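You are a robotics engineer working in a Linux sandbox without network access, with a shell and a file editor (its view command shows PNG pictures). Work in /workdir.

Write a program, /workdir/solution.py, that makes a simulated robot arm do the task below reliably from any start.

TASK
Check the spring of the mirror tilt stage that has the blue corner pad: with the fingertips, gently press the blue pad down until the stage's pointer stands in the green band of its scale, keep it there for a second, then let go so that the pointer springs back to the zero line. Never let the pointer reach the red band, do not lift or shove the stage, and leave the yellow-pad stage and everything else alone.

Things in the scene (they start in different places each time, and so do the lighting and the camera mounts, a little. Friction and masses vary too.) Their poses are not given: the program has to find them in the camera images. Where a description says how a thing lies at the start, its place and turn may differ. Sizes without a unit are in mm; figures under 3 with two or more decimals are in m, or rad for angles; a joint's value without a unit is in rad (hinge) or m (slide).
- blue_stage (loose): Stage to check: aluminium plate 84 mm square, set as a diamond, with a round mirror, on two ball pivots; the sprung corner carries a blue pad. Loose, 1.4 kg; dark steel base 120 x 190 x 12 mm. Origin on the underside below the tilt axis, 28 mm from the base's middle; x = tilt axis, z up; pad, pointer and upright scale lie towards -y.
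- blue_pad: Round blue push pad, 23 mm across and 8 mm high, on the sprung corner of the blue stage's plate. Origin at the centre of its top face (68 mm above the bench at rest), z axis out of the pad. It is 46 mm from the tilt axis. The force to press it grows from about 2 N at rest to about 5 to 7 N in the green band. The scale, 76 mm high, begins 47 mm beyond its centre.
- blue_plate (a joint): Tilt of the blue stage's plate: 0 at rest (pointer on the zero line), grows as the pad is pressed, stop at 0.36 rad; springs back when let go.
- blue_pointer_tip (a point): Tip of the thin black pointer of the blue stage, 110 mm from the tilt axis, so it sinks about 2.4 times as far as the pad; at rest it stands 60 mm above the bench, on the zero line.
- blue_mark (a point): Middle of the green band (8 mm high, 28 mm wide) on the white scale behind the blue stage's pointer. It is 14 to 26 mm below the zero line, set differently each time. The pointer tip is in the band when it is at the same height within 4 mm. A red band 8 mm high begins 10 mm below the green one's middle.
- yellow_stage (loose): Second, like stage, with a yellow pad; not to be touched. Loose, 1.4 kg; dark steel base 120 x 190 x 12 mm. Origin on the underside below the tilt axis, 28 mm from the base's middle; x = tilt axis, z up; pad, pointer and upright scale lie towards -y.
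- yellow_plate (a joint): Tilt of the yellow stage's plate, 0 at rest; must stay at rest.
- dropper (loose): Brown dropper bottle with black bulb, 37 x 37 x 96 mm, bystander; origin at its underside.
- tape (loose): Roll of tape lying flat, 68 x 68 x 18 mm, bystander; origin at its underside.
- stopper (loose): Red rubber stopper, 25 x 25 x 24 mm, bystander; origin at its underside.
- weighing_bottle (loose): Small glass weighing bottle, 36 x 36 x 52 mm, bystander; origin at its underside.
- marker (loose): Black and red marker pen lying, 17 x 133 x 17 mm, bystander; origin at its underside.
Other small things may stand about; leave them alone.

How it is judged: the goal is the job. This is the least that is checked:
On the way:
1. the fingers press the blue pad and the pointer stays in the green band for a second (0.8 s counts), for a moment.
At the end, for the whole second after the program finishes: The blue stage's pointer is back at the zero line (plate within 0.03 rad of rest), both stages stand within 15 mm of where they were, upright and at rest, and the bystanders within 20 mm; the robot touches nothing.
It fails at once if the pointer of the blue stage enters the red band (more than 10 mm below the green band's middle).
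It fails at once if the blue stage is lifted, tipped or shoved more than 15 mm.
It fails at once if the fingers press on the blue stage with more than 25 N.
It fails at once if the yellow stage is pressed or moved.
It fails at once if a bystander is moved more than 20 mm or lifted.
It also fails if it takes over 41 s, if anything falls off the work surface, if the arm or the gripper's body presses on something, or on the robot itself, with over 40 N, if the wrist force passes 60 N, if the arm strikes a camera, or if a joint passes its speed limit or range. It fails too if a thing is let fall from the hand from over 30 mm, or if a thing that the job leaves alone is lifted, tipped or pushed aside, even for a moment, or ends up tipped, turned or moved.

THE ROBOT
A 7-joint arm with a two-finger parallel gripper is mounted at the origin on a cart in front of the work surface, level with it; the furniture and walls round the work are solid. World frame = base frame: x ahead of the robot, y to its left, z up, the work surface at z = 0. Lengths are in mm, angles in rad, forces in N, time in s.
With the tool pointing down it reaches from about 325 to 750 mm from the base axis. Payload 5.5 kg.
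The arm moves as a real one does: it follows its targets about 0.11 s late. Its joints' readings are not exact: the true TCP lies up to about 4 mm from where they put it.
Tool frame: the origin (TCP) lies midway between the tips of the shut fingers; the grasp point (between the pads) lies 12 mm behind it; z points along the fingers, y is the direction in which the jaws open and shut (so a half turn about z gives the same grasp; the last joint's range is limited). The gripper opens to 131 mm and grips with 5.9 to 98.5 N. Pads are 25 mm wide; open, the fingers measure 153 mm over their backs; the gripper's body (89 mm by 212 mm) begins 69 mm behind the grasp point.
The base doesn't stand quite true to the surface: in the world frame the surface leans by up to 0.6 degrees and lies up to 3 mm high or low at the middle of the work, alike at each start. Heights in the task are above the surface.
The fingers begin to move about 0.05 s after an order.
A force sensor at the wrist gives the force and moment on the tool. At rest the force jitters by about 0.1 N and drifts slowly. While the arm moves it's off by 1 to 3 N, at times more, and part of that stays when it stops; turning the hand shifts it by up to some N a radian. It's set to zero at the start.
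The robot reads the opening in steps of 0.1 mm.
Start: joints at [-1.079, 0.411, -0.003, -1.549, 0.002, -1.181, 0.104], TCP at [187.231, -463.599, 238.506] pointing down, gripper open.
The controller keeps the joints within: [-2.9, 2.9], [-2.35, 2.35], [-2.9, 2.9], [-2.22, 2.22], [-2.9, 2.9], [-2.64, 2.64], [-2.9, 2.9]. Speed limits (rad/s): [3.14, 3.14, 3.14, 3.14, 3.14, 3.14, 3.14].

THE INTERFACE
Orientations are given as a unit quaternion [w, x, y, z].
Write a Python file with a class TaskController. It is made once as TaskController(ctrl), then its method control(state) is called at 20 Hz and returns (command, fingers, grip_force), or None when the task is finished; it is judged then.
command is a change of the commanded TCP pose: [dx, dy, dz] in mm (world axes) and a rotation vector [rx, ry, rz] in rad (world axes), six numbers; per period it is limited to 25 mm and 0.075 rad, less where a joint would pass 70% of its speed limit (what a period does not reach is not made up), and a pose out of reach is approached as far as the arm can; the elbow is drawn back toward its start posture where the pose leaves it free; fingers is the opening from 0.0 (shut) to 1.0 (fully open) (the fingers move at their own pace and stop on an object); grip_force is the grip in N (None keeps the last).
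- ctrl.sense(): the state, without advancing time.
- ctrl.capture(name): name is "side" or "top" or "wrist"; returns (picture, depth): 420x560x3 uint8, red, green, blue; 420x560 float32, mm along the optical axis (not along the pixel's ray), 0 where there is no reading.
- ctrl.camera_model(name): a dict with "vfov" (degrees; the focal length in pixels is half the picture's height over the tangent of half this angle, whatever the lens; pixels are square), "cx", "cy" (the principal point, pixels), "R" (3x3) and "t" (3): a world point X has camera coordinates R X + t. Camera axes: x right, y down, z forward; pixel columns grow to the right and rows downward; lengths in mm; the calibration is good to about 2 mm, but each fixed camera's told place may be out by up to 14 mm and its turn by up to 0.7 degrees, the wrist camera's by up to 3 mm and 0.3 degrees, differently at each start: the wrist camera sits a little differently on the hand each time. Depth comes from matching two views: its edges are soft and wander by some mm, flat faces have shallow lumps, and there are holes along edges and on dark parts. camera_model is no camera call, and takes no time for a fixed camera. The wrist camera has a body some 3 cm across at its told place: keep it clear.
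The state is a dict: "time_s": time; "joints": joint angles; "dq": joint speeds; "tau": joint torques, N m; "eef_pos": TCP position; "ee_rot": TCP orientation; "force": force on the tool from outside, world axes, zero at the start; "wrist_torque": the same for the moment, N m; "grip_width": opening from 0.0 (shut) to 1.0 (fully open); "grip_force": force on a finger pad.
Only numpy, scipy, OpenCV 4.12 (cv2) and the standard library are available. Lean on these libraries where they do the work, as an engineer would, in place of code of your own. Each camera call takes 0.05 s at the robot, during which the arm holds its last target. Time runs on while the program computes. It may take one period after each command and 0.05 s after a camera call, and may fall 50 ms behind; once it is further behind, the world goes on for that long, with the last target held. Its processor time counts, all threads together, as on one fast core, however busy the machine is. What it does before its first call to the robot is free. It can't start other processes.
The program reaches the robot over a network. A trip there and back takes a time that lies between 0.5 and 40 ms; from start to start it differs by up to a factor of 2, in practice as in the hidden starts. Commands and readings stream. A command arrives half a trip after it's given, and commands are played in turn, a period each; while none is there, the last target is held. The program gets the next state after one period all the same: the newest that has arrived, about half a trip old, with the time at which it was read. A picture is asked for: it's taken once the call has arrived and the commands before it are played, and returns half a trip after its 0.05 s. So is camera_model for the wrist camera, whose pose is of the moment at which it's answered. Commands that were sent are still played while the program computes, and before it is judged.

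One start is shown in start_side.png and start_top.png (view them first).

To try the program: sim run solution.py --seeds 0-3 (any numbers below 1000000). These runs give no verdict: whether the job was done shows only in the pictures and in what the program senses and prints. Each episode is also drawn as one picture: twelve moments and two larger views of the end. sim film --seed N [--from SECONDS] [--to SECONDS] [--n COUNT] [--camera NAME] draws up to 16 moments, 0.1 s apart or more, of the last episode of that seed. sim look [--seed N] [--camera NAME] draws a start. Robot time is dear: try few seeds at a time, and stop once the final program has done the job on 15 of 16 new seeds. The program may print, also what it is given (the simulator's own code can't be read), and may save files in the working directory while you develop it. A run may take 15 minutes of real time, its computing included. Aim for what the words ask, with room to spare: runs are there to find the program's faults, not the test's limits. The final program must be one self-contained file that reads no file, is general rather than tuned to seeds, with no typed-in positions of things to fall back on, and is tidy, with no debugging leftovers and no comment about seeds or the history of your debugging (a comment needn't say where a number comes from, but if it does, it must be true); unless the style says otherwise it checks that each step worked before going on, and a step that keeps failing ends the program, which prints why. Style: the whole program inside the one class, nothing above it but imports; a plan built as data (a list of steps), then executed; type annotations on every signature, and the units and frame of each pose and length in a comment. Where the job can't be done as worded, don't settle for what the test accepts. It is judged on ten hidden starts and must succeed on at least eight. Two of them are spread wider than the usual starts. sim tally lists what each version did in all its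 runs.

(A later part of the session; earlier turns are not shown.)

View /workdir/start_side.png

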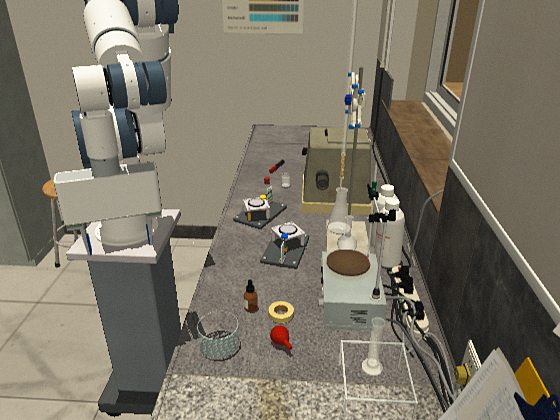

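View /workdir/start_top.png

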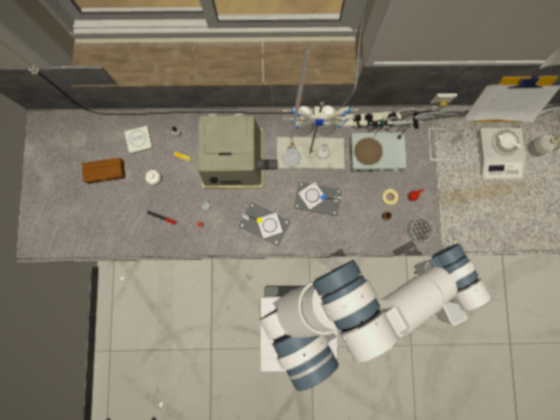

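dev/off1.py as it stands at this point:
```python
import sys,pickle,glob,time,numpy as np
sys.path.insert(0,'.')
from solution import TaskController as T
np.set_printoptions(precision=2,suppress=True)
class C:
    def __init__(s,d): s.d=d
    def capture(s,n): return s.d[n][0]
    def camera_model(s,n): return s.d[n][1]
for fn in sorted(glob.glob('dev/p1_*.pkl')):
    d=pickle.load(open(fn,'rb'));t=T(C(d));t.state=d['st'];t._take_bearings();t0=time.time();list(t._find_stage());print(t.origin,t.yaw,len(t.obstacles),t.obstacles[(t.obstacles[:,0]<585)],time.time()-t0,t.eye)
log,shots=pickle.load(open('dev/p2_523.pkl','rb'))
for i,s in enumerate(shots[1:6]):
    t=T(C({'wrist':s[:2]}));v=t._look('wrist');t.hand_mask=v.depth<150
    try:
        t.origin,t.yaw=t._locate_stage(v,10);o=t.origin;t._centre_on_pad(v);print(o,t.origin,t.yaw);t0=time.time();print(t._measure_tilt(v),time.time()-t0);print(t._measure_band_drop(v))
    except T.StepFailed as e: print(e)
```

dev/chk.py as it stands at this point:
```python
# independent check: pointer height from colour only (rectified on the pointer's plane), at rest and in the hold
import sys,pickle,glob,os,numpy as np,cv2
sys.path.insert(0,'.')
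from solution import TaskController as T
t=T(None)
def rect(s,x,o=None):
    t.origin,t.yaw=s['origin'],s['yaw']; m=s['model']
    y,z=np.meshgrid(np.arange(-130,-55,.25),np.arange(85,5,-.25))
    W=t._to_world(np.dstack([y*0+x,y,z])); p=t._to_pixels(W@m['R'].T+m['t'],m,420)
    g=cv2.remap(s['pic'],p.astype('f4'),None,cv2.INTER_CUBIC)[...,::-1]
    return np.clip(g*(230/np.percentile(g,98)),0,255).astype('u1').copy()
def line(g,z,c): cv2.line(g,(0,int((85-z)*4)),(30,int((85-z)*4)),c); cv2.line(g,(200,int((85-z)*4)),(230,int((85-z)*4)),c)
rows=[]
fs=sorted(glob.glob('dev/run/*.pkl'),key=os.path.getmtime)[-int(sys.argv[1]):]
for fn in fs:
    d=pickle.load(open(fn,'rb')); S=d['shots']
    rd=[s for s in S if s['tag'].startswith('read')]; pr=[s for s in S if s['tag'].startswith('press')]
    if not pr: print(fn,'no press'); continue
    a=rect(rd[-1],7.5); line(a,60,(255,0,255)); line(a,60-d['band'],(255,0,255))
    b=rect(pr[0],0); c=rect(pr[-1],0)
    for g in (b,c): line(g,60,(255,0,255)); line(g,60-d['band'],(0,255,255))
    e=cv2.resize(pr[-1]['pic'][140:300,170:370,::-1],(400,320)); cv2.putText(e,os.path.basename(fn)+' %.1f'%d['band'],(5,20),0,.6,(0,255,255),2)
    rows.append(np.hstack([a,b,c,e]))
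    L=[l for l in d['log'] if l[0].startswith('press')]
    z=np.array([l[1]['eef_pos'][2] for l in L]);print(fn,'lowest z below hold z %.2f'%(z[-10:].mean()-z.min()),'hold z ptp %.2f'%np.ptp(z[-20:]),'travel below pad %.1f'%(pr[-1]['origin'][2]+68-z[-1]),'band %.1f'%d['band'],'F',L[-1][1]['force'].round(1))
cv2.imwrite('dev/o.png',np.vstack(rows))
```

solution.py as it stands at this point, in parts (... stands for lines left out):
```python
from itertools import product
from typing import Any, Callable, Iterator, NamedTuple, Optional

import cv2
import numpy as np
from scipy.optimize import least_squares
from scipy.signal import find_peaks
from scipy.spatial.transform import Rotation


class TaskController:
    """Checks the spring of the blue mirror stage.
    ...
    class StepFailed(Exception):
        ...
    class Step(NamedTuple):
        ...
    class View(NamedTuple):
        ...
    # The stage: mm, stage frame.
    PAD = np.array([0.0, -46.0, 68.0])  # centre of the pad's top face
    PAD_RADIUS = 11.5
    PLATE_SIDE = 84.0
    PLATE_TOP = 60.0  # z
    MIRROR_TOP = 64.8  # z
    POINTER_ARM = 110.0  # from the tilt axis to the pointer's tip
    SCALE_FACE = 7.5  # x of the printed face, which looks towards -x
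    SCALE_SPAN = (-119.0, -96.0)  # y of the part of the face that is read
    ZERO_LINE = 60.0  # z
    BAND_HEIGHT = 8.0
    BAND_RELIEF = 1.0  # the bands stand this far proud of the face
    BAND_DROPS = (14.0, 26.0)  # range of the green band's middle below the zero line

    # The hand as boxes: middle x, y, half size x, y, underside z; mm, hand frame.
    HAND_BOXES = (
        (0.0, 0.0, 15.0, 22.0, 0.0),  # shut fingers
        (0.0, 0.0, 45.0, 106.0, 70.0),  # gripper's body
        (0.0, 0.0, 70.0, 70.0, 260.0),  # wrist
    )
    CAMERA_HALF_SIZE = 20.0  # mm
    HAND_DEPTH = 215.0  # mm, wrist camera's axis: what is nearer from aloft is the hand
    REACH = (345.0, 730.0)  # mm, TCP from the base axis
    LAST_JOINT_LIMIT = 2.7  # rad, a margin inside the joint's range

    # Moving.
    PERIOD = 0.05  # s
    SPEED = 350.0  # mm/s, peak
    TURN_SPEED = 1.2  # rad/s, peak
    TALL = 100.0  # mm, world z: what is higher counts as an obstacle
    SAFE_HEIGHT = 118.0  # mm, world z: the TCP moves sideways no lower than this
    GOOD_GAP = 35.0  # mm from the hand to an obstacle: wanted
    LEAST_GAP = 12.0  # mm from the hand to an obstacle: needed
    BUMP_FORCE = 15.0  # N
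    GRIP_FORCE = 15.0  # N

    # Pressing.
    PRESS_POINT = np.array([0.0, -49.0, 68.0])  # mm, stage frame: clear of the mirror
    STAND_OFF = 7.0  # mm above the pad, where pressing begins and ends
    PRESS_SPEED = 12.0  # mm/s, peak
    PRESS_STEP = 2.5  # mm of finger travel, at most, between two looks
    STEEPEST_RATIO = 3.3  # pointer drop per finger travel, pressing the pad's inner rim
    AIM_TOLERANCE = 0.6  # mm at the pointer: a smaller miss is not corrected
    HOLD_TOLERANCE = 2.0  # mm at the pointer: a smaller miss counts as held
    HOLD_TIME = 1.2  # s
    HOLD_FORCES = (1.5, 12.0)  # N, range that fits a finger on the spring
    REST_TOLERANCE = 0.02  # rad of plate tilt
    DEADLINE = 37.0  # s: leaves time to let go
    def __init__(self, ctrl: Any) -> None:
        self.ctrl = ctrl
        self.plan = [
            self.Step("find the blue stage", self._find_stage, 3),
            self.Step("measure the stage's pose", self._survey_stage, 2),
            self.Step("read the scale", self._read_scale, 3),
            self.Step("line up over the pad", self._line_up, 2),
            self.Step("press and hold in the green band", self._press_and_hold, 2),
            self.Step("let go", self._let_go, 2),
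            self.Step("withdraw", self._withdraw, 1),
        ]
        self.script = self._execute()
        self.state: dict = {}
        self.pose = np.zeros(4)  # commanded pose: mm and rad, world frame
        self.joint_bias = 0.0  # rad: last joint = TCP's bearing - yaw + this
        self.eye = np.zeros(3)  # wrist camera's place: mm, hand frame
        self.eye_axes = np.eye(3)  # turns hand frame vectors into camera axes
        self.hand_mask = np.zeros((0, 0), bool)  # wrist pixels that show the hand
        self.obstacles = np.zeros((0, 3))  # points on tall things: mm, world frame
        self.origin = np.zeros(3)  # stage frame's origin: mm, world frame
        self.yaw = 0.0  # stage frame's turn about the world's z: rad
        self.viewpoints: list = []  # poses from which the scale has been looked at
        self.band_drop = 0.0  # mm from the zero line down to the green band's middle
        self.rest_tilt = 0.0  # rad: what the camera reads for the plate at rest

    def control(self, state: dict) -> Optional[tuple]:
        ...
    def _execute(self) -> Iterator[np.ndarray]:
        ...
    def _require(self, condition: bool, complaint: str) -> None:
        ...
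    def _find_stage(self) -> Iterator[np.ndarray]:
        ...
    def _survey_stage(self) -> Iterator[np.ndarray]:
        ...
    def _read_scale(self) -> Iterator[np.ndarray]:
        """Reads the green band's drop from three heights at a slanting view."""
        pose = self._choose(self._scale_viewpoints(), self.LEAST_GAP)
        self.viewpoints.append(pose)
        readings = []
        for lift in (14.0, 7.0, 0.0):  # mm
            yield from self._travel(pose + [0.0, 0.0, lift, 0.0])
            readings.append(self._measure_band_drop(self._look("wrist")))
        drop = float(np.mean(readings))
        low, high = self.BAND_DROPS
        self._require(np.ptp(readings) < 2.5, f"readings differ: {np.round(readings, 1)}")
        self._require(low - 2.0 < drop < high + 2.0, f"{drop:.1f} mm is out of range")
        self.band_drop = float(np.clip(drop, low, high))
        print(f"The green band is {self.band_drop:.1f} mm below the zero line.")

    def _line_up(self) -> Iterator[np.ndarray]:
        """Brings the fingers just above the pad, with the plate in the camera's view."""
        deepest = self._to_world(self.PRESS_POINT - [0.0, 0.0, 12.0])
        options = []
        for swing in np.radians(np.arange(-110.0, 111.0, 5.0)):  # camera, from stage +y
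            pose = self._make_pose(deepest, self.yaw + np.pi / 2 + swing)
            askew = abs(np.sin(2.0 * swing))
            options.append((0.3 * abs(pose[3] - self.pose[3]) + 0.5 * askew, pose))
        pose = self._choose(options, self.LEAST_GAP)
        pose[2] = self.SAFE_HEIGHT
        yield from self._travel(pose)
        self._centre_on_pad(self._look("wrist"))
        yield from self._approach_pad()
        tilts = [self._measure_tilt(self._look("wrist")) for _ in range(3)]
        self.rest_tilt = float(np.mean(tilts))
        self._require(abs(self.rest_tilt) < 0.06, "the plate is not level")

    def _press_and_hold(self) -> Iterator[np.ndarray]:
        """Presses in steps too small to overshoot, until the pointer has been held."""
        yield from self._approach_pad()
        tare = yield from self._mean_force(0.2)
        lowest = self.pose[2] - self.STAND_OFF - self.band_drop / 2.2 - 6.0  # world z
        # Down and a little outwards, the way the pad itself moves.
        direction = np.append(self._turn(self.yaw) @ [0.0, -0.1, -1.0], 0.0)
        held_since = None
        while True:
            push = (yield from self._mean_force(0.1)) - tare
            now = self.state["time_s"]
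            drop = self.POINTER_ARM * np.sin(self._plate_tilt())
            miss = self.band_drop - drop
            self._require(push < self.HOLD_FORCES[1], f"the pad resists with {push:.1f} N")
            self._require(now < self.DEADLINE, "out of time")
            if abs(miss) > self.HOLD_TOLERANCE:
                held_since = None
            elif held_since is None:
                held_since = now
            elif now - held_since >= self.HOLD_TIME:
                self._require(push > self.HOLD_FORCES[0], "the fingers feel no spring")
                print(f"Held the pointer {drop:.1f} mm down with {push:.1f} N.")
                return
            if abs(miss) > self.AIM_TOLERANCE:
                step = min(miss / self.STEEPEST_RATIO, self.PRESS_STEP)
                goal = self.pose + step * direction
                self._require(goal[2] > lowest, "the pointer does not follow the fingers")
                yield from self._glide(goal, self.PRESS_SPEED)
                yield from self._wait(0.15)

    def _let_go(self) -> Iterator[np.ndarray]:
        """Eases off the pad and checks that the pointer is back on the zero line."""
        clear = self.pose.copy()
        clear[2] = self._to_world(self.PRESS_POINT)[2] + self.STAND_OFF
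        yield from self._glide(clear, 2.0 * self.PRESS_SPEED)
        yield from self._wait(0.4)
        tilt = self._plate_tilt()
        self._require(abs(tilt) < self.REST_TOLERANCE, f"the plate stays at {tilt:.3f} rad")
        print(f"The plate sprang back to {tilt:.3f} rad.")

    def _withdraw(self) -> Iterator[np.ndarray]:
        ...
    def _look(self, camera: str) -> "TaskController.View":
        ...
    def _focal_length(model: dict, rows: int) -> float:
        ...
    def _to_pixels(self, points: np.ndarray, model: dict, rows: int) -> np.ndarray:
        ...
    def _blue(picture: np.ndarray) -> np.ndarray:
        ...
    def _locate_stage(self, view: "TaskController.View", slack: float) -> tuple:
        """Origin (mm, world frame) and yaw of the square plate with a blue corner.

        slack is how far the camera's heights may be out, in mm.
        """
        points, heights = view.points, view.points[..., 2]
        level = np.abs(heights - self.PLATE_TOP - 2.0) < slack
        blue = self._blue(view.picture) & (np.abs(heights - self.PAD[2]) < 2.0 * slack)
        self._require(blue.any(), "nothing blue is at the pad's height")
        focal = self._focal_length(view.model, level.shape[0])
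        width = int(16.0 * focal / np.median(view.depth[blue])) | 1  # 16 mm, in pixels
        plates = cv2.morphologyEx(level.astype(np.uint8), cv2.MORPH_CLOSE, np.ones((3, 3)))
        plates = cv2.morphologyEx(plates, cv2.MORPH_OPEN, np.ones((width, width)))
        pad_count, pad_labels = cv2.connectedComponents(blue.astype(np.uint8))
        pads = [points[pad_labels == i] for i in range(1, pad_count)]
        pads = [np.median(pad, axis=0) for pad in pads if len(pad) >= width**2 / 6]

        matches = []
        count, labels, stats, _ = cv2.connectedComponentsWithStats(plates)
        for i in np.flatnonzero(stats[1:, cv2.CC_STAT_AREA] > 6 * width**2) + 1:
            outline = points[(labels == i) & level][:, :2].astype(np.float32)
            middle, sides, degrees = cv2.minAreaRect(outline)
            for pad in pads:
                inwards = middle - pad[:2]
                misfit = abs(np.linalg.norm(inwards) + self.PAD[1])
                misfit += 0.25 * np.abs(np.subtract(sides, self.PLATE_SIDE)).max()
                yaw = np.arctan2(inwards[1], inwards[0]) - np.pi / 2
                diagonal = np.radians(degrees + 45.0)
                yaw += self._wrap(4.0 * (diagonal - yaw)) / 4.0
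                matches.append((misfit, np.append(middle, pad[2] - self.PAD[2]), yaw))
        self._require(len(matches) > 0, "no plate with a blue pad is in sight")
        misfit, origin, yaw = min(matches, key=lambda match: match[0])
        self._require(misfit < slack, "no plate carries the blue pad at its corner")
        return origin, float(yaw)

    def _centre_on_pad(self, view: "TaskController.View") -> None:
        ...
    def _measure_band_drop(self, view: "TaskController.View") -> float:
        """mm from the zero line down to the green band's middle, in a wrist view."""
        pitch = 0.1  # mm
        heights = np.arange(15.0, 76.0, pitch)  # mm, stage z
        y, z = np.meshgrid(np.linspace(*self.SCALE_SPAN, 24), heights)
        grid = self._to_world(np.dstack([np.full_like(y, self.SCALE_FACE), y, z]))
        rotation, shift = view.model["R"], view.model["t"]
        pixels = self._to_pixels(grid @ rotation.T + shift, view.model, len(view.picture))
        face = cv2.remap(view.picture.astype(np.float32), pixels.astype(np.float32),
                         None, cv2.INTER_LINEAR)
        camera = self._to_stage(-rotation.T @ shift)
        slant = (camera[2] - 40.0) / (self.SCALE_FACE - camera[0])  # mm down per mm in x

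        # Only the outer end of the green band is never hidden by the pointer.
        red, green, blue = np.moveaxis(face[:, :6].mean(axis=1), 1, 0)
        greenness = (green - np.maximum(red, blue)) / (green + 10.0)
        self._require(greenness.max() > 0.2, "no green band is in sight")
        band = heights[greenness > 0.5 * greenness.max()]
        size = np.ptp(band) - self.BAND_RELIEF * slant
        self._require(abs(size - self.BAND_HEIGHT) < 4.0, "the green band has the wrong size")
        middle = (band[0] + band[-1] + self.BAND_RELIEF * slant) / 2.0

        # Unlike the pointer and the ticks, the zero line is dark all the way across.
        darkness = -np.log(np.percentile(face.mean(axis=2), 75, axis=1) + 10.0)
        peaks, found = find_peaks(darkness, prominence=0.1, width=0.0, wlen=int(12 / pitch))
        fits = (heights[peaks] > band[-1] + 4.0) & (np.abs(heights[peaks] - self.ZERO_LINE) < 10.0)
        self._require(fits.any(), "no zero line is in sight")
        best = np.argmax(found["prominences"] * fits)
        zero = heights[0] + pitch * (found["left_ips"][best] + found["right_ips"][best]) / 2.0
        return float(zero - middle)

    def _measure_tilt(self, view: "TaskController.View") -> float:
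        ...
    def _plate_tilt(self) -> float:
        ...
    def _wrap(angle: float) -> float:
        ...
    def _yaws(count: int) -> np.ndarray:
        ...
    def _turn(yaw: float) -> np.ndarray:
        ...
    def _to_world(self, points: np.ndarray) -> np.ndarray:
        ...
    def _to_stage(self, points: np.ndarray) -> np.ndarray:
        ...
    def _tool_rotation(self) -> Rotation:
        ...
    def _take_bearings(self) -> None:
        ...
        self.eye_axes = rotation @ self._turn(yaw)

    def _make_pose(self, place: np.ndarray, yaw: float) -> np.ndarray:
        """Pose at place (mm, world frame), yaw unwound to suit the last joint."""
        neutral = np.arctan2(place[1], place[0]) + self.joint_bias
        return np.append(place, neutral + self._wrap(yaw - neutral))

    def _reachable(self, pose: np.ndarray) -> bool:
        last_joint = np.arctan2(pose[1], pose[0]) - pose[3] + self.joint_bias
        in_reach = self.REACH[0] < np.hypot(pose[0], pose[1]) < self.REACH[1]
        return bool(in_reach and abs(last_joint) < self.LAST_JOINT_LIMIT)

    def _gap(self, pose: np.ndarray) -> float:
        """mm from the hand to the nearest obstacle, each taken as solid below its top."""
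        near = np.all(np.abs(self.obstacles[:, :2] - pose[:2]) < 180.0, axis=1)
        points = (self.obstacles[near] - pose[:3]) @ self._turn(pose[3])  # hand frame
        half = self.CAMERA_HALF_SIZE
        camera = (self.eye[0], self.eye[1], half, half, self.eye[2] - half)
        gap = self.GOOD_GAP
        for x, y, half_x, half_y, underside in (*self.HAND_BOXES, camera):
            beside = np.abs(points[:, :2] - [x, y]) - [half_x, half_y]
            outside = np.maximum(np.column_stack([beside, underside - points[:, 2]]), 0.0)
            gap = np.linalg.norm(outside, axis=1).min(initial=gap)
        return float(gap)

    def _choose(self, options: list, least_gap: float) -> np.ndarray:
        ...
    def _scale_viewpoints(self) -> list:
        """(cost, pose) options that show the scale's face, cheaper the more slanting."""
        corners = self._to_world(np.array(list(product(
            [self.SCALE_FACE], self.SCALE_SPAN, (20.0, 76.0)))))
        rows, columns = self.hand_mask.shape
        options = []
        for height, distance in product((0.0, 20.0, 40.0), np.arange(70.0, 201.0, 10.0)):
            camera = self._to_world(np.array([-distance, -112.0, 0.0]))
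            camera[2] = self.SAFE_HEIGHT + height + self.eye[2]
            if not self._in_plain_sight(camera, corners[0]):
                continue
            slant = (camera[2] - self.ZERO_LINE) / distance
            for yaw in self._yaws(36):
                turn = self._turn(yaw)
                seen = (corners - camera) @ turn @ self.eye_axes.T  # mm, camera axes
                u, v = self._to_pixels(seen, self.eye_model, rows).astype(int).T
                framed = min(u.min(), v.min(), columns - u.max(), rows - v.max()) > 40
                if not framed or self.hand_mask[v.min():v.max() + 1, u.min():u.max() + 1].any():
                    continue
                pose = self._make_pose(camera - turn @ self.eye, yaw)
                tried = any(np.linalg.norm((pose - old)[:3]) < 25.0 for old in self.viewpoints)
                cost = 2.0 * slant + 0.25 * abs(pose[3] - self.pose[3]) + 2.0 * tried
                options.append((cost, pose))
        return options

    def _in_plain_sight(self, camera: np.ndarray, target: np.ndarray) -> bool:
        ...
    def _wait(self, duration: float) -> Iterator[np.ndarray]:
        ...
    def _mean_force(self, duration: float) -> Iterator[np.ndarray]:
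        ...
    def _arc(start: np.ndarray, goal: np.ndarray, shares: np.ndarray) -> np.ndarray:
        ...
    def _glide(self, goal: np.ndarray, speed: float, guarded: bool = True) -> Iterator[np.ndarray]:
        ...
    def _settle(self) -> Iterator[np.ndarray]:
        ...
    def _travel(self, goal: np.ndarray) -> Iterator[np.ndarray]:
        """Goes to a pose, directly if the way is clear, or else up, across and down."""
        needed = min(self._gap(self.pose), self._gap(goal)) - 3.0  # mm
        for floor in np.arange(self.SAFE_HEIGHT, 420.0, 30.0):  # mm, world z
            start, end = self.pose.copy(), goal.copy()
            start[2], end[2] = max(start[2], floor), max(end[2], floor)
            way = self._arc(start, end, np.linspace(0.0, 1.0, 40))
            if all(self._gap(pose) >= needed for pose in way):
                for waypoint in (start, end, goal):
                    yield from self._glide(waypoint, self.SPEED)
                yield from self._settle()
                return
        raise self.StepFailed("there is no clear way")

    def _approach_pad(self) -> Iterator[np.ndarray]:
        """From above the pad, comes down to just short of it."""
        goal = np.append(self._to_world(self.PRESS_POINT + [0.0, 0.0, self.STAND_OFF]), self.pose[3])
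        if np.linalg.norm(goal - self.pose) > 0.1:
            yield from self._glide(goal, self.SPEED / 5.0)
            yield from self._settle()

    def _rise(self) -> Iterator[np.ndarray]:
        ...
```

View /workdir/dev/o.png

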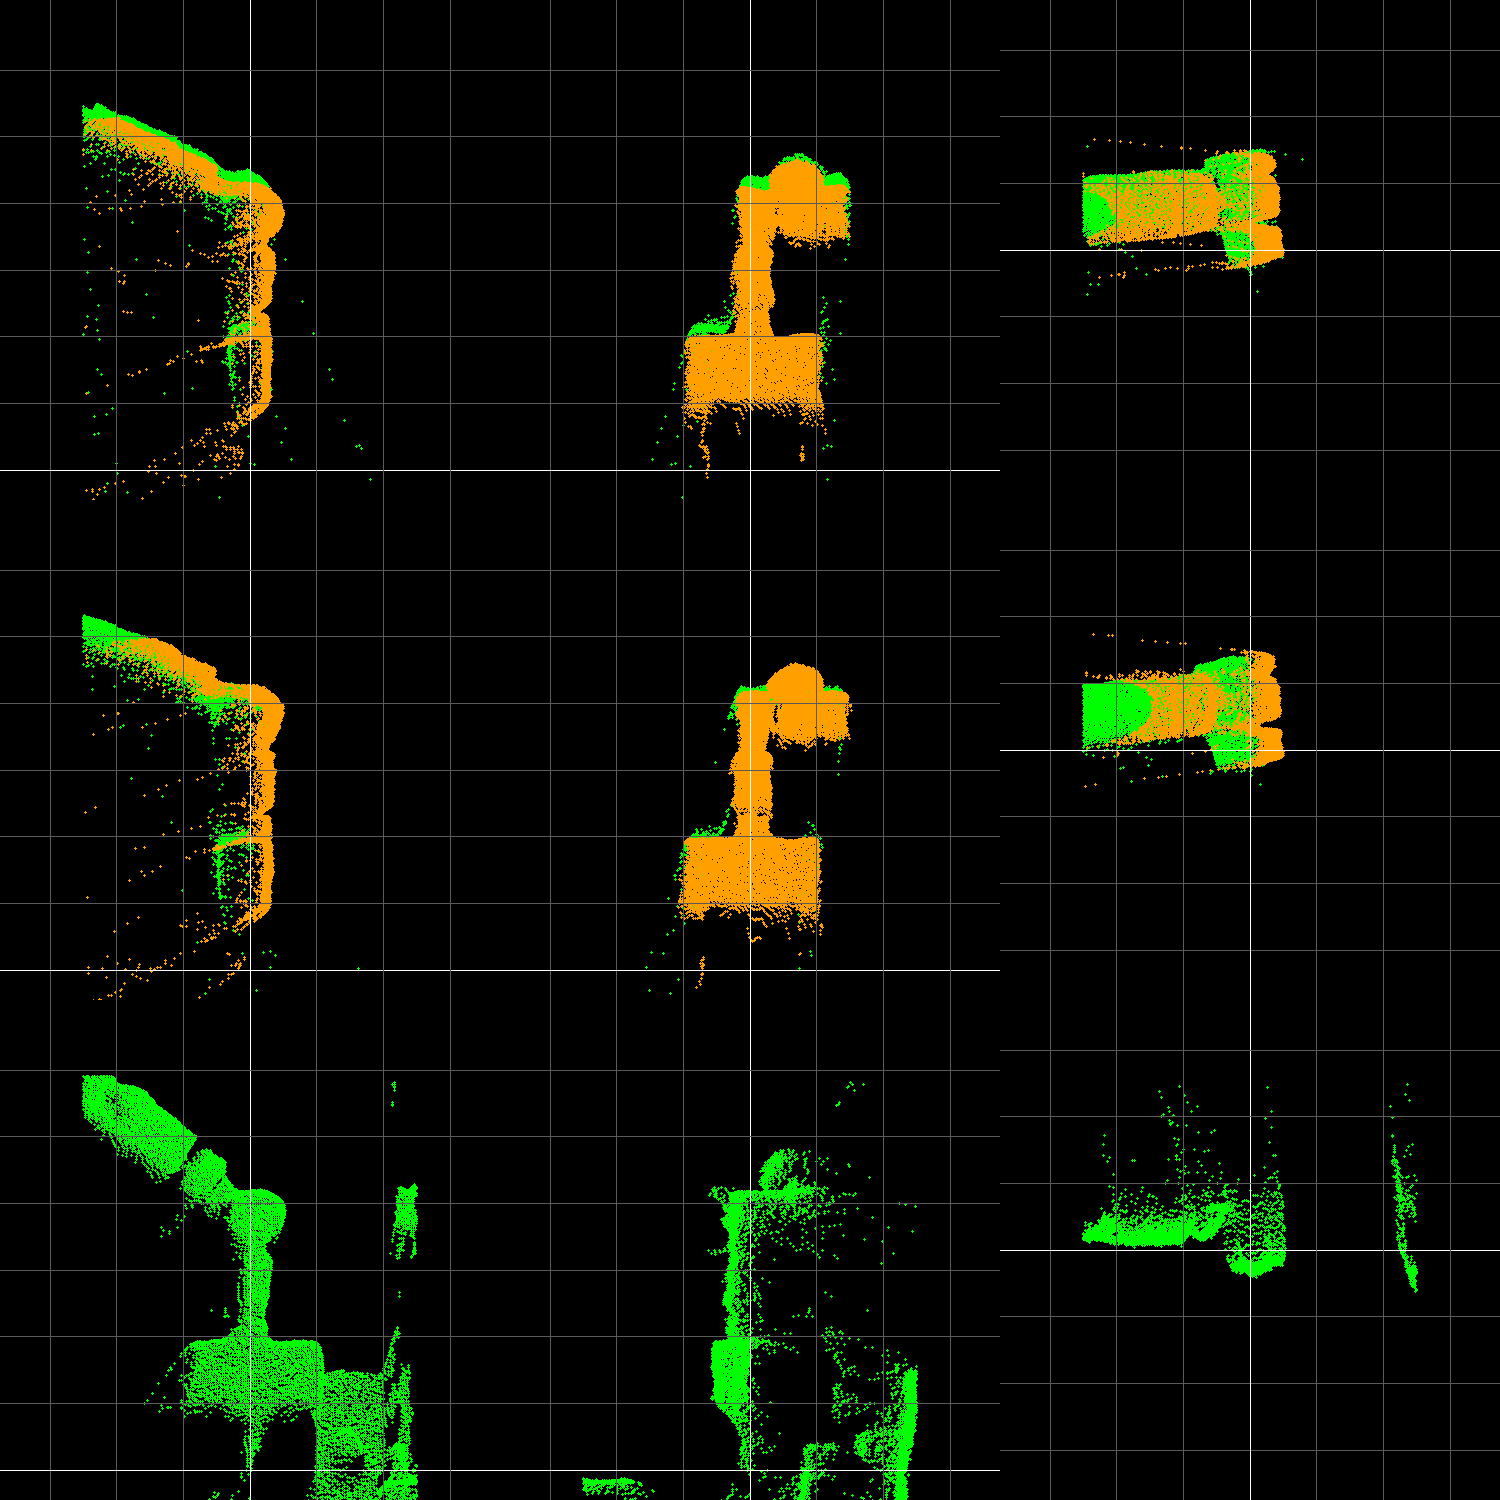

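```bash
cd /workdir; python3 - <<'E'
s=open('solution.py').read()
def rep(a,b):
    global s
    assert s.count(a)==1,a
    s=s.replace(a,b)
rep('''        (0.0, 0.0, 70.0, 70.0, 260.0),  # wrist
    )
''','''    )
    # The same for the wrist, which sticks out to the left; its x points away from the base.
    WRIST_BOX = (0.0, 58.0, 65.0, 105.0, 320.0)
''')
rep('''        near = np.all(np.abs(self.obstacles[:, :2] - pose[:2]) < 180.0, axis=1)
        points = (self.obstacles[near] - pose[:3]) @ self._turn(pose[3])  # hand frame
        half = self.CAMERA_HALF_SIZE
        camera = (self.eye[0], self.eye[1], half, half, self.eye[2] - half)
        gap = self.GOOD_GAP
        for x, y, half_x, half_y, underside in (*self.HAND_BOXES, camera):
''','''        offsets = self.obstacles - pose[:3]  # mm from the TCP, world axes
        offsets = offsets[np.all(np.abs(offsets[:, :2]) < 210.0, axis=1)]
        half = self.CAMERA_HALF_SIZE
        camera = (self.eye[0], self.eye[1], half, half, self.eye[2] - half)
        boxes = [(box, pose[3]) for box in (*self.HAND_BOXES, camera)]
        boxes.append((self.WRIST_BOX, np.arctan2(pose[1], pose[0])))
        gap = self.GOOD_GAP
        for (x, y, half_x, half_y, underside), yaw in boxes:
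            points = offsets @ self._turn(yaw)
''')
rep('''    STAND_OFF = 7.0''','''    PRESS_WAY = np.array([0.0, -0.35, -1.0])  # stage frame: the way the pad itself moves
    STAND_OFF = 7.0''')
rep('''np.array([0.0, -49.0, 68.0])''','''np.array([0.0, -48.0, 68.0])''')
rep('''        # Down and a little outwards, the way the pad itself moves.
        direction = np.append(self._turn(self.yaw) @ [0.0, -0.1, -1.0], 0.0)
''','''        direction = np.append(self._turn(self.yaw) @ self.PRESS_WAY, 0.0)  # world frame
''')
rep('''self.PRESS_POINT - [0.0, 0.0, 12.0])''','''self.PRESS_POINT + 10.0 * self.PRESS_WAY)''')
rep('''        clear = self.pose.copy()
        clear[2] = self._to_world(self.PRESS_POINT)[2] + self.STAND_OFF
        yield from self._glide(clear, 2.0 * self.PRESS_SPEED)
''','''        yield from self._glide(self._stand_off_pose(), 2.0 * self.PRESS_SPEED)
''')
rep('''        goal = np.append(self._to_world(self.PRESS_POINT + [0.0, 0.0, self.STAND_OFF]), self.pose[3])
''','''        goal = self._stand_off_pose()
''')
rep('''    def _reachable(''','''    def _stand_off_pose(self) -> np.ndarray:
        """The pose just short of the pad, at the hand's present yaw."""
        place = self._to_world(self.PRESS_POINT - self.STAND_OFF * self.PRESS_WAY)
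        return np.append(place, self.pose[3])

    def _reachable(''')
rep('''        self.eye_axes = np.eye(3)''','''        self.eye_model: dict = {}  # wrist camera's model, kept for its lens
        self.eye_axes = np.eye(3)''')
rep('201.0, 10.0','181.0, 10.0')
open('solution.py','w').write(s)
E
cat > dev/off2.py <<'E'
import sys,pickle,glob,time,numpy as np
sys.path.insert(0,'.')
from solution import TaskController as T
np.set_printoptions(precision=2,suppress=True,linewidth=200)
class C:
    def __init__(s,d): s.d=d
    def capture(s,n): return s.d[n][0]
    def camera_model(s,n): return s.d[n][1]
p1=pickle.load(open(sorted(glob.glob('dev/p1_*.pkl'))[1],'rb'))
d=pickle.load(open('dev/run/r_494_-58.pkl','rb'))
o=d['obs']; k=(abs(o[:,1]-280)<60)&(o[:,0]<700)
for z in range(100,280,30): print(z,o[k&(o[:,2]>=z)][:,0].min(),end=' | ')
print()
rng=np.random.default_rng(0); res=[]
class S(T):
    def _look(s,c): raise KeyError
    def _settle(s): yield from s._wait(.3)
def run(t,g):
    n=0
    try:
        for c in g: n+=1
    except KeyError: pass
    return n*.05
while len(res)<250:
    t=S(C(p1));t.state=p1['st'];t._take_bearings();t.obstacles=d['obs'];t.hand_mask=d['mask']
    t.origin=np.array([rng.uniform(380,570),rng.uniform(-320,360),0]);t.yaw=rng.uniform(-np.pi,np.pi)
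    cs=t._to_world(np.array([[x,y,0] for x in(-60,0,60) for y in(-123,-28,67)]))
    if cs[:,0].min()<320 or cs[:,0].max()>660 or ((cs[:,0]>590)&(cs[:,1]>170)).any(): continue
    try:
        t0=time.time()
        a=run(t,t._survey_stage()); b=run(t,t._read_scale()); cam=t._to_stage(t.pose[:3]+t._turn(t.pose[3])@t.eye-[0,0,14]); g1=t._gap(t.viewpoints[0])
        c=run(t,t._line_up()); p=t._stand_off_pose();p[2]=56
        res.append([*t.origin[:2],t.yaw,a+b+c,np.degrees(np.arctan2(7.5-cam[0],cam[2]-40)),g1,t._gap(p),time.time()-t0])
    except T.StepFailed as e: print('FAIL',t.origin,round(t.yaw,2),e,len(t.viewpoints)); res.append([np.nan]*8)
r=np.array(res);r=r[~np.isnan(r[:,0])]
for j,sg in ((3,-1),(4,1),(5,1),(6,1),(7,-1)): print(j);print(r[np.argsort(sg*r[:,j])[:6]])
E
python3 dev/off2.py
```

```text
100 613.3215942382812 | 130 613.3215942382812 | 160 613.3215942382812 | 190 619.3215942382812 | 220 631.3215942382812 | 250 637.3215942382812 | 
FAIL [565.87  81.11   0.  ] -1.13 there is no clear way 0
3
[[447.57 302.28   1.58  12.85  35.8   35.    35.     0.42]
 [513.72 238.35   3.03  10.3   21.01  23.68  35.     0.46]
 [486.7   86.2    2.25  10.1   35.8   29.33  35.     0.45]
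 [550.39  76.66  -2.89   9.7   22.77  24.44  30.9    0.51]
 [524.01  28.68   2.7    9.45  31.21  24.26  35.     0.37]
 [495.26 176.06   0.27   9.3   35.8   35.    35.     0.32]]
4
[[ 513.72  238.35    3.03   10.3    21.01   23.68   35.      0.46]
 [ 550.39   76.66   -2.89    9.7    22.77   24.44   30.9     0.51]
 [ 545.41  -81.93    2.72    4.9    24.32   30.8    35.      0.41]
 [ 534.74 -259.01    2.59    4.1    24.32   26.89   35.      0.32]
 [ 472.31  284.85    2.73    6.05   24.63   34.03   33.21    0.37]
 [ 504.93   92.95   -2.94    5.15   26.16   31.51   35.      0.48]]
5
[[ 513.72  238.35    3.03   10.3    21.01   23.68   35.      0.46]
 [ 524.01   28.68    2.7     9.45   31.21   24.26   35.      0.37]
 [ 550.39   76.66   -2.89    9.7    22.77   24.44   30.9     0.51]
 [ 489.76   89.52    2.91    7.     27.7    26.51   35.      0.35]
 [ 481.11  233.01    3.12    6.1    27.78   26.77   35.      0.39]
 [ 534.74 -259.01    2.59    4.1    24.32   26.89   35.      0.32]]
6
[[ 443.95  199.74    1.66    7.05   35.8    35.     29.95    0.26]
 [ 550.39   76.66   -2.89    9.7    22.77   24.44   30.9     0.51]
 [ 531.16   80.2    -2.32    5.75   35.8    35.     32.07    0.31]
 [ 522.49 -208.52    1.19    5.35   35.8    35.     32.61    0.3 ]
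 [ 472.31  284.85    2.73    6.05   24.63   34.03   33.21    0.37]
 [ 435.26  337.48    0.91    7.25   35.8    35.     33.72    0.28]]
7
[[533.55  12.42   3.07   5.15  27.78  28.39  35.     0.58]
 [550.39  76.66  -2.89   9.7   22.77  24.44  30.9    0.51]
 [504.93  92.95  -2.94   5.15  26.16  31.51  35.     0.48]
 [513.72 238.35   3.03  10.3   21.01  23.68  35.     0.46]
 [486.7   86.2    2.25  10.1   35.8   29.33  35.     0.45]
 [523.63 -23.9    3.03   5.05  29.36  29.41  35.     0.44]]
```

```bash
cd /workdir; python3 - <<'E'
s=open('solution.py').read()
def rep(a,b):
    global s
    assert s.count(a)==1,a
    s=s.replace(a,b)
rep('''        needed = min(self._gap(self.pose), self._gap(goal)) - 3.0  # mm
        for floor in np.arange(self.SAFE_HEIGHT, 420.0, 30.0):  # mm, world z
''','''        at_ends = min(self._gap(self.pose), self._gap(goal))  # mm
        floors = np.arange(self.SAFE_HEIGHT, 350.0, 30.0)  # mm, world z
        for needed, floor in product((0.9 * at_ends, 0.6 * at_ends), floors):
''')
open('solution.py','w').write(s)
E
python3 dev/off2.py | grep FAIL; cat solution.py dev/wrap.py > dev/dev.py; sim run dev/dev.py --seeds 11,12,14,20,27 | grep -v 'withdraw\|let go\|find the'; python3 dev/chk.py 5
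```

View /workdir/dev/o.png

```text
seed 11: ran (22.75 s, 1.04 s of it while the program computed)
  peaks (forces smoothed over 0.04 s; joint_speed as a share of its limit): {'wrist_N': 7.15, 'joint_speed': 0.4}
  printed:
      [4.3] measure the  pose [3.7502e+02 2.1417e+02 2.3000e+02 2.6000e-01] gap 35 q7 0.44 stage [447.3 225.1  -1.1] -3.022
    The green band is 14.7 mm below the zero line.
      [9.0] read the sca pose [538.62 401.   138.    -0.7 ] gap 28 q7 1.51 stage [447.3 225.1  -1.1] -3.022
      [13.4] line up over pose [440.58 275.15  73.06  -1.45] gap 35 q7 2.08 stage [446.  229.9  -1.9] -3.022
    Held the pointer 14.6 mm down with 5.3 N.
      [18.8] press and ho pose [440.09 279.21  61.36  -1.45] gap 35 q7 2.10 stage [446.  229.9  -1.9] -3.022
    The plate sprang back to 0.001 rad.
    Done.
      reads [14.5, 14.7, 15.0] drops [0.1, 0.1, 0.0, 3.4, 10.2, 13.7, 14.3, 14.4, 14.4, 14.6, 14.6, 14.6, 0.1]
       /workdir/dev/run/r_446_229.pkl
seed 12: ran (22.77 s, 0.77 s of it while the program computed)
  peaks (forces smoothed over 0.04 s; joint_speed as a share of its limit): {'wrist_N': 7.32, 'joint_speed': 0.43}
  printed:
      [3.3] measure the  pose [502.56 -87.3  230.     0.52] gap 35 q7 -0.50 stage [ 5.526e+02 -6.680e+01  4.000e-01] -2.651
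    The green band is 23.3 mm below the zero line.
      [7.4] read the sca pose [ 5.3748e+02  9.8380e+01  1.1800e+02 -1.7000e-01] gap 28 q7 0.48 stage [ 5.526e+02 -6.680e+01  4.000e-01] -2.651
      [11.0] line up over pose [ 5.2973e+02 -2.5890e+01  7.5510e+01  4.9000e-01] gap 35 q7 -0.40 stage [ 5.512e+02 -6.610e+01  5.000e-01] -2.651
    Held the pointer 23.2 mm down with 6.2 N.
      [18.3] press and ho pose [ 5.2657e+02 -1.9980e+01  5.6350e+01  4.9000e-01] gap 35 q7 -0.43 stage [ 5.512e+02 -6.610e+01  5.000e-01] -2.651
    The plate sprang back to -0.001 rad.
    Done.
      reads [23.2, 23.4, 23.4] drops [-0.0, 0.1, 0.1, -0.4, 0.4, 6.6, 13.1, 19.2, 22.0, 23.0, 22.8, 23.1, 23.3, 22.9, 23.2, -0.1]
       /workdir/dev/run/r_551_-66.pkl
seed 14: ran (22.06 s, 1.42 s of it while the program computed)
  peaks (forces smoothed over 0.04 s; joint_speed as a share of its limit): {'wrist_N': 8.22, 'joint_speed': 0.39}
  printed:
      [2.8] measure the  pose [ 385.66 -158.27  230.     -1.05] gap 35 q7 0.79 stage [ 415.1 -221.9   -1.4] -4.255
    The green band is 20.9 mm below the zero line.
      [6.8] read the sca pose [ 5.0931e+02 -3.3358e+02  1.1800e+02 -1.7000e-01] gap 35 q7 -0.23 stage [ 415.1 -221.9   -1.4] -4.255
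      [10.4] line up over pose [ 456.14 -201.04   73.17   -1.11] gap 35 q7 0.74 stage [ 415.3 -221.1   -1.8] -4.255
    Held the pointer 20.9 mm down with 6.4 N.
      [17.5] press and ho pose [ 461.6  -198.35   55.79   -1.11] gap 35 q7 0.78 stage [ 415.3 -221.1   -1.8] -4.255
    The plate sprang back to 0.003 rad.
    Done.
      reads [20.8, 21.0, 21.0] drops [0.2, 0.1, -0.2, 0.0, 3.1, 9.8, 15.5, 19.2, 20.5, 20.2, 20.8, 20.9, 0.3]
       /workdir/dev/run/r_415_-221.pkl
seed 20: ran (19.59 s, 0.69 s of it while the program computed)
  peaks (forces smoothed over 0.04 s; joint_speed as a share of its limit): {'wrist_N': 6.55, 'joint_speed': 0.46}
  printed:
      [3.3] measure the  pose [498.77 -69.48 230.    -1.83] gap 35 q7 1.81 stage [ 489.9 -108.8   -3.7] 1.379
    The green band is 19.5 mm below the zero line.
      [6.5] read the sca pose [ 500.05 -251.44  118.     -0.87] gap 35 q7 0.57 stage [ 489.9 -108.8   -3.7] 1.379
      [9.5] line up over pose [ 534.69 -119.42   72.18   -1.76] gap 35 q7 1.62 stage [ 490.  -110.7   -2.8] 1.379
    Held the pointer 19.7 mm down with 5.5 N.
      [15.4] press and ho pose [ 539.51 -120.36   58.15   -1.76] gap 35 q7 1.65 stage [ 490.  -110.7   -2.8] 1.379
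    The plate sprang back to -0.002 rad.
    Done.
      reads [19.4, 19.5, 19.6] drops [-0.1, -0.0, -0.1, 2.4, 8.9, 15.7, 18.3, 19.1, 19.1, 19.3, 19.2, 19.6, 19.6, 19.7, -0.3]
       /workdir/dev/run/r_489_-110.pkl
seed 27: ran (22.17 s, 0.07 s of it while the program computed)
  peaks (forces smoothed over 0.04 s; joint_speed as a share of its limit): {'wrist_N': 9.55, 'joint_speed': 0.32}
  printed:
      [4.5] measure the  pose [ 583.9  -100.52  230.      1.57] gap 35 q7 -1.50 stage [579.5 -29.   -3.6] -0.572
    The green band is 25.0 mm below the zero line.
      [7.7] read the sca pose [ 382.05 -110.27  118.      1.57] gap 35 q7 -1.74 stage [579.5 -29.   -3.6] -0.572
      [11.4] line up over pose [553.6 -69.2  71.9   1. ] gap 35 q7 -1.03 stage [578.2 -30.9  -3.1] -0.572
    Held the pointer 25.0 mm down with 7.7 N.
      [17.9] press and ho pose [550.58 -73.89  55.96   1.  ] gap 35 q7 -1.02 stage [578.2 -30.9  -3.1] -0.572
    The plate sprang back to 0.001 rad.
    Done.
      reads [25.1, 24.9, 25.0] drops [0.1, -0.1, -0.1, 3.0, 10.2, 16.3, 22.7, 24.2, 24.7, 24.7, 24.8, 24.9, 24.9, 24.7, 25.0, 0.1]
       /workdir/dev/run/r_578_-30.pkl
seed 11 drawn, picture: /workdir/pics/film_14_11.png
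seed 12 drawn, picture: /workdir/pics/film_14_12.png
seed 14 drawn, picture: /workdir/pics/film_14_14.png
seed 20 drawn, picture: /workdir/pics/film_14_20.png
seed 27 drawn, picture: /workdir/pics/film_14_27.png
5 run
dev/run/r_489_-110.pkl lowest z below hold z 0.10 hold z ptp 0.57 travel below pad 7.1 band 19.5 F [-1.2  1.7  5.8]
dev/run/r_415_-221.pkl lowest z below hold z 0.07 hold z ptp 0.68 travel below pad 9.6 band 20.9 F [ 1.4 -0.4  6.5]
dev/run/r_551_-66.pkl lowest z below hold z 0.04 hold z ptp 0.47 travel below pad 11.5 band 23.3 F [ 1.8 -2.6  6.6]
dev/run/r_446_229.pkl lowest z below hold z 0.05 hold z ptp 0.32 travel below pad 4.3 band 14.7 F [ 0.9 -0.4  5.6]
dev/run/r_578_-30.pkl lowest z below hold z 0.03 hold z ptp 0.23 travel below pad 8.2 band 25.0 F [0.3 1.4 7.9]
```

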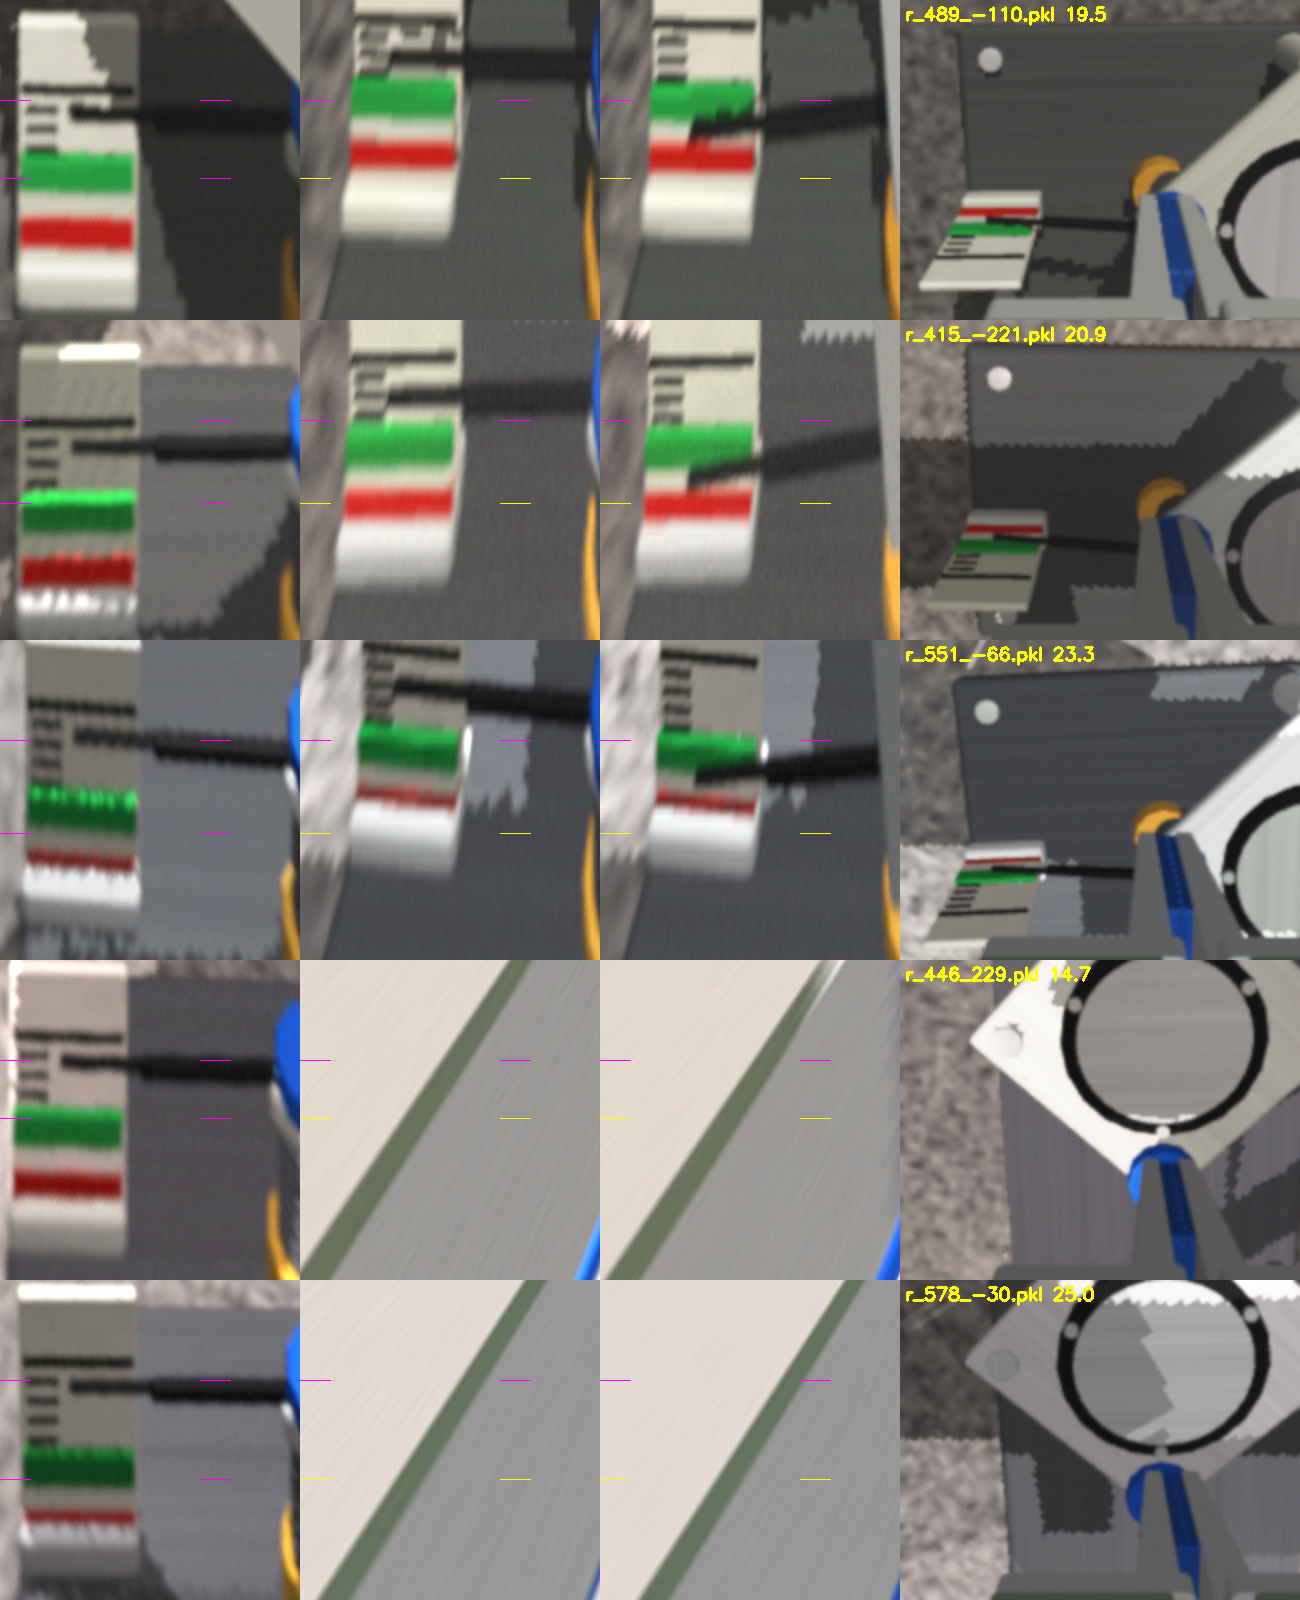

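```bash
cd /workdir; cp solution.py dev/old.py; python3 - <<'E'
s=open('solution.py').read()
def rep(a,b):
    global s
    assert s.count(a)==1,a
    s=s.replace(a,b)
rep('''        plates = cv2.morphologyEx(plates, cv2.MORPH_OPEN, np.ones((width, width)))
''','''        disc = cv2.getStructuringElement(cv2.MORPH_ELLIPSE, (width, width))
        plates = cv2.morphologyEx(plates, cv2.MORPH_OPEN, disc)
''')
rep('''points[(labels == i) & level][:, :2]''','''points[(labels == i) & level & ~blue][:, :2]''')
rep('''SCALE_FACE = 7.5''','''SCALE_FACE = 9.0''')
rep('(-119.0, -96.0)','(-120.0, -98.0)')
rep('np.arange(15.0, 76.0, pitch)','np.arange(10.0, 85.0, pitch)')
rep('''        band = heights[greenness > 0.5 * greenness.max()]
''','''        runs, _ = label(greenness > 0.5 * greenness.max())
        band = heights[runs == runs[np.argmax(greenness)]]
''')
rep('from scipy.optimize','from scipy.ndimage import label\nfrom scipy.optimize')
rep('''        fits = (heights[peaks] > band[-1] + 4.0) & (np.abs(heights[peaks] - self.ZERO_LINE) < 10.0)
''','''        drops = heights[peaks] - middle
        fits = (drops > self.BAND_DROPS[0] - 2.5) & (drops < self.BAND_DROPS[1] + 2.5)
''')
rep('''        low, high = self.BAND_DROPS
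''','')
rep('''        self._require(low - 2.0 < drop < high + 2.0, f"{drop:.1f} mm is out of range")
        self.band_drop = float(np.clip(drop, low, high))
''','''        self.band_drop = float(np.clip(np.mean(readings), *self.BAND_DROPS))
''')
rep('''        drop = float(np.mean(readings))
''','')
rep('-0.35, -1.0','-0.3, -1.0')
open('solution.py','w').write(s)
E
cat > dev/off3.py <<'E'
import sys,pickle,glob,os,numpy as np,cv2
sys.path[:0]=['.','dev']
from solution import TaskController as T
from old import TaskController as O
class C:
    def __init__(s,d): s.d=d
    def capture(s,n): return s.d['pic'],s.d['depth']
    def camera_model(s,n): return s.d['model']
V=lambda s:T(C(s))._look('w')
for fn in sorted(glob.glob('dev/run/*.pkl'),key=os.path.getmtime):
    d=pickle.load(open(fn,'rb'));S=d['shots'];t=T(None);o=O(None)
    v=V(S[1]); t.origin,t.yaw=t._locate_stage(v,10); t._centre_on_pad(v); yo=o._locate_stage(v,10)[1]
    P=t._to_stage(v.points); k=(abs(P[...,2]-12)<3)&(abs(P[...,0])<70)&(abs(P[...,1]+28)<105)
    k=cv2.morphologyEx(k.astype('u1'),cv2.MORPH_OPEN,np.ones((3,3)))>0
    c,wh,a=cv2.minAreaRect(P[k][:,:2].astype('f4')); a=(a+45)%90-45
    rd=[s for s in S if 'read' in s]
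    top=t._locate_stage(V(S[0]),28)
    out=[]
    for s in rd+[s for s in S if s['tag'].startswith('line')][:2]:
        try: out.append(round(t._measure_band_drop(V(s)),1))
        except T.StepFailed as e: out.append(str(e)[:22])
    # stage shift: same stand-off pose before and after; plate/base against bench
    a0=[s for s in S if s['tag'].startswith('press')][0];a1=S[-1]
    g0,g1=[cv2.cvtColor(s['pic'],cv2.COLOR_RGB2GRAY) for s in(a0,a1)]
    t2=T(None);t2.origin,t2.yaw=a0['origin'],a0['yaw'];Q=t2._to_stage(V(a0).points);sh=[]
    for mk in (abs(Q[...,2])<5, (abs(Q[...,2]-62)<6)&(np.hypot(Q[...,0],Q[...,1])<45)):
        mk=cv2.erode((mk&~d['mask']).astype('u1'),np.ones((5,5)));p=cv2.goodFeaturesToTrack(g0,100,.05,5,mask=mk);q,ok,_=cv2.calcOpticalFlowPyrLK(g0,g1,p,None)
        sh.append(np.median((q-p)[:,0]*a0['depth'][p[:,0,1].astype(int),p[:,0,0].astype(int)][:,None]/314,0))
    print(os.path.basename(fn),'yawerr new %.1f old %.1f'%(-a,np.degrees(t._wrap(yo-t.yaw))-a),'base c',np.round(c,1),'topd %.0f'%np.linalg.norm((top[0]-t.origin)[:2]),'was %.1f'%d['band'],out,'shift %.1f'%np.linalg.norm(sh[0]-sh[1]))
E
python3 dev/off3.py
```

```text
r_540_-243.pkl yawerr new -0.4 old 0.3 base c [  0.4 -30.7] topd 18 was 15.7 [15.5, 15.5, 15.5, 15.4, 15.5] shift 2.7
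r_494_-58.pkl yawerr new 0.6 old 1.2 base c [  2.  -28.9] topd 24 was 14.4 [14.2, 14.3, 14.4, 15.0, 15.1] shift 2.0
Traceback (most recent call last):
  File "/workdir/dev/off3.py", line 17, in <module>
    top=t._locate_stage(V(S[0]),28)
  File "/workdir/solution.py", line 320, in _locate_stage
    self._require(misfit < slack, "no plate carries the blue pad at its corner")
    ~~~~~~~~~~~~~^^^^^^^^^^^^^^^^^^^^^^^^^^^^^^^^^^^^^^^^^^^^^^^^^^^^^^^^^^^^^^^
  File "/workdir/solution.py", line 142, in _require
    raise self.StepFailed(complaint)
solution.TaskController.StepFailed: no plate carries the blue pad at its corner
```

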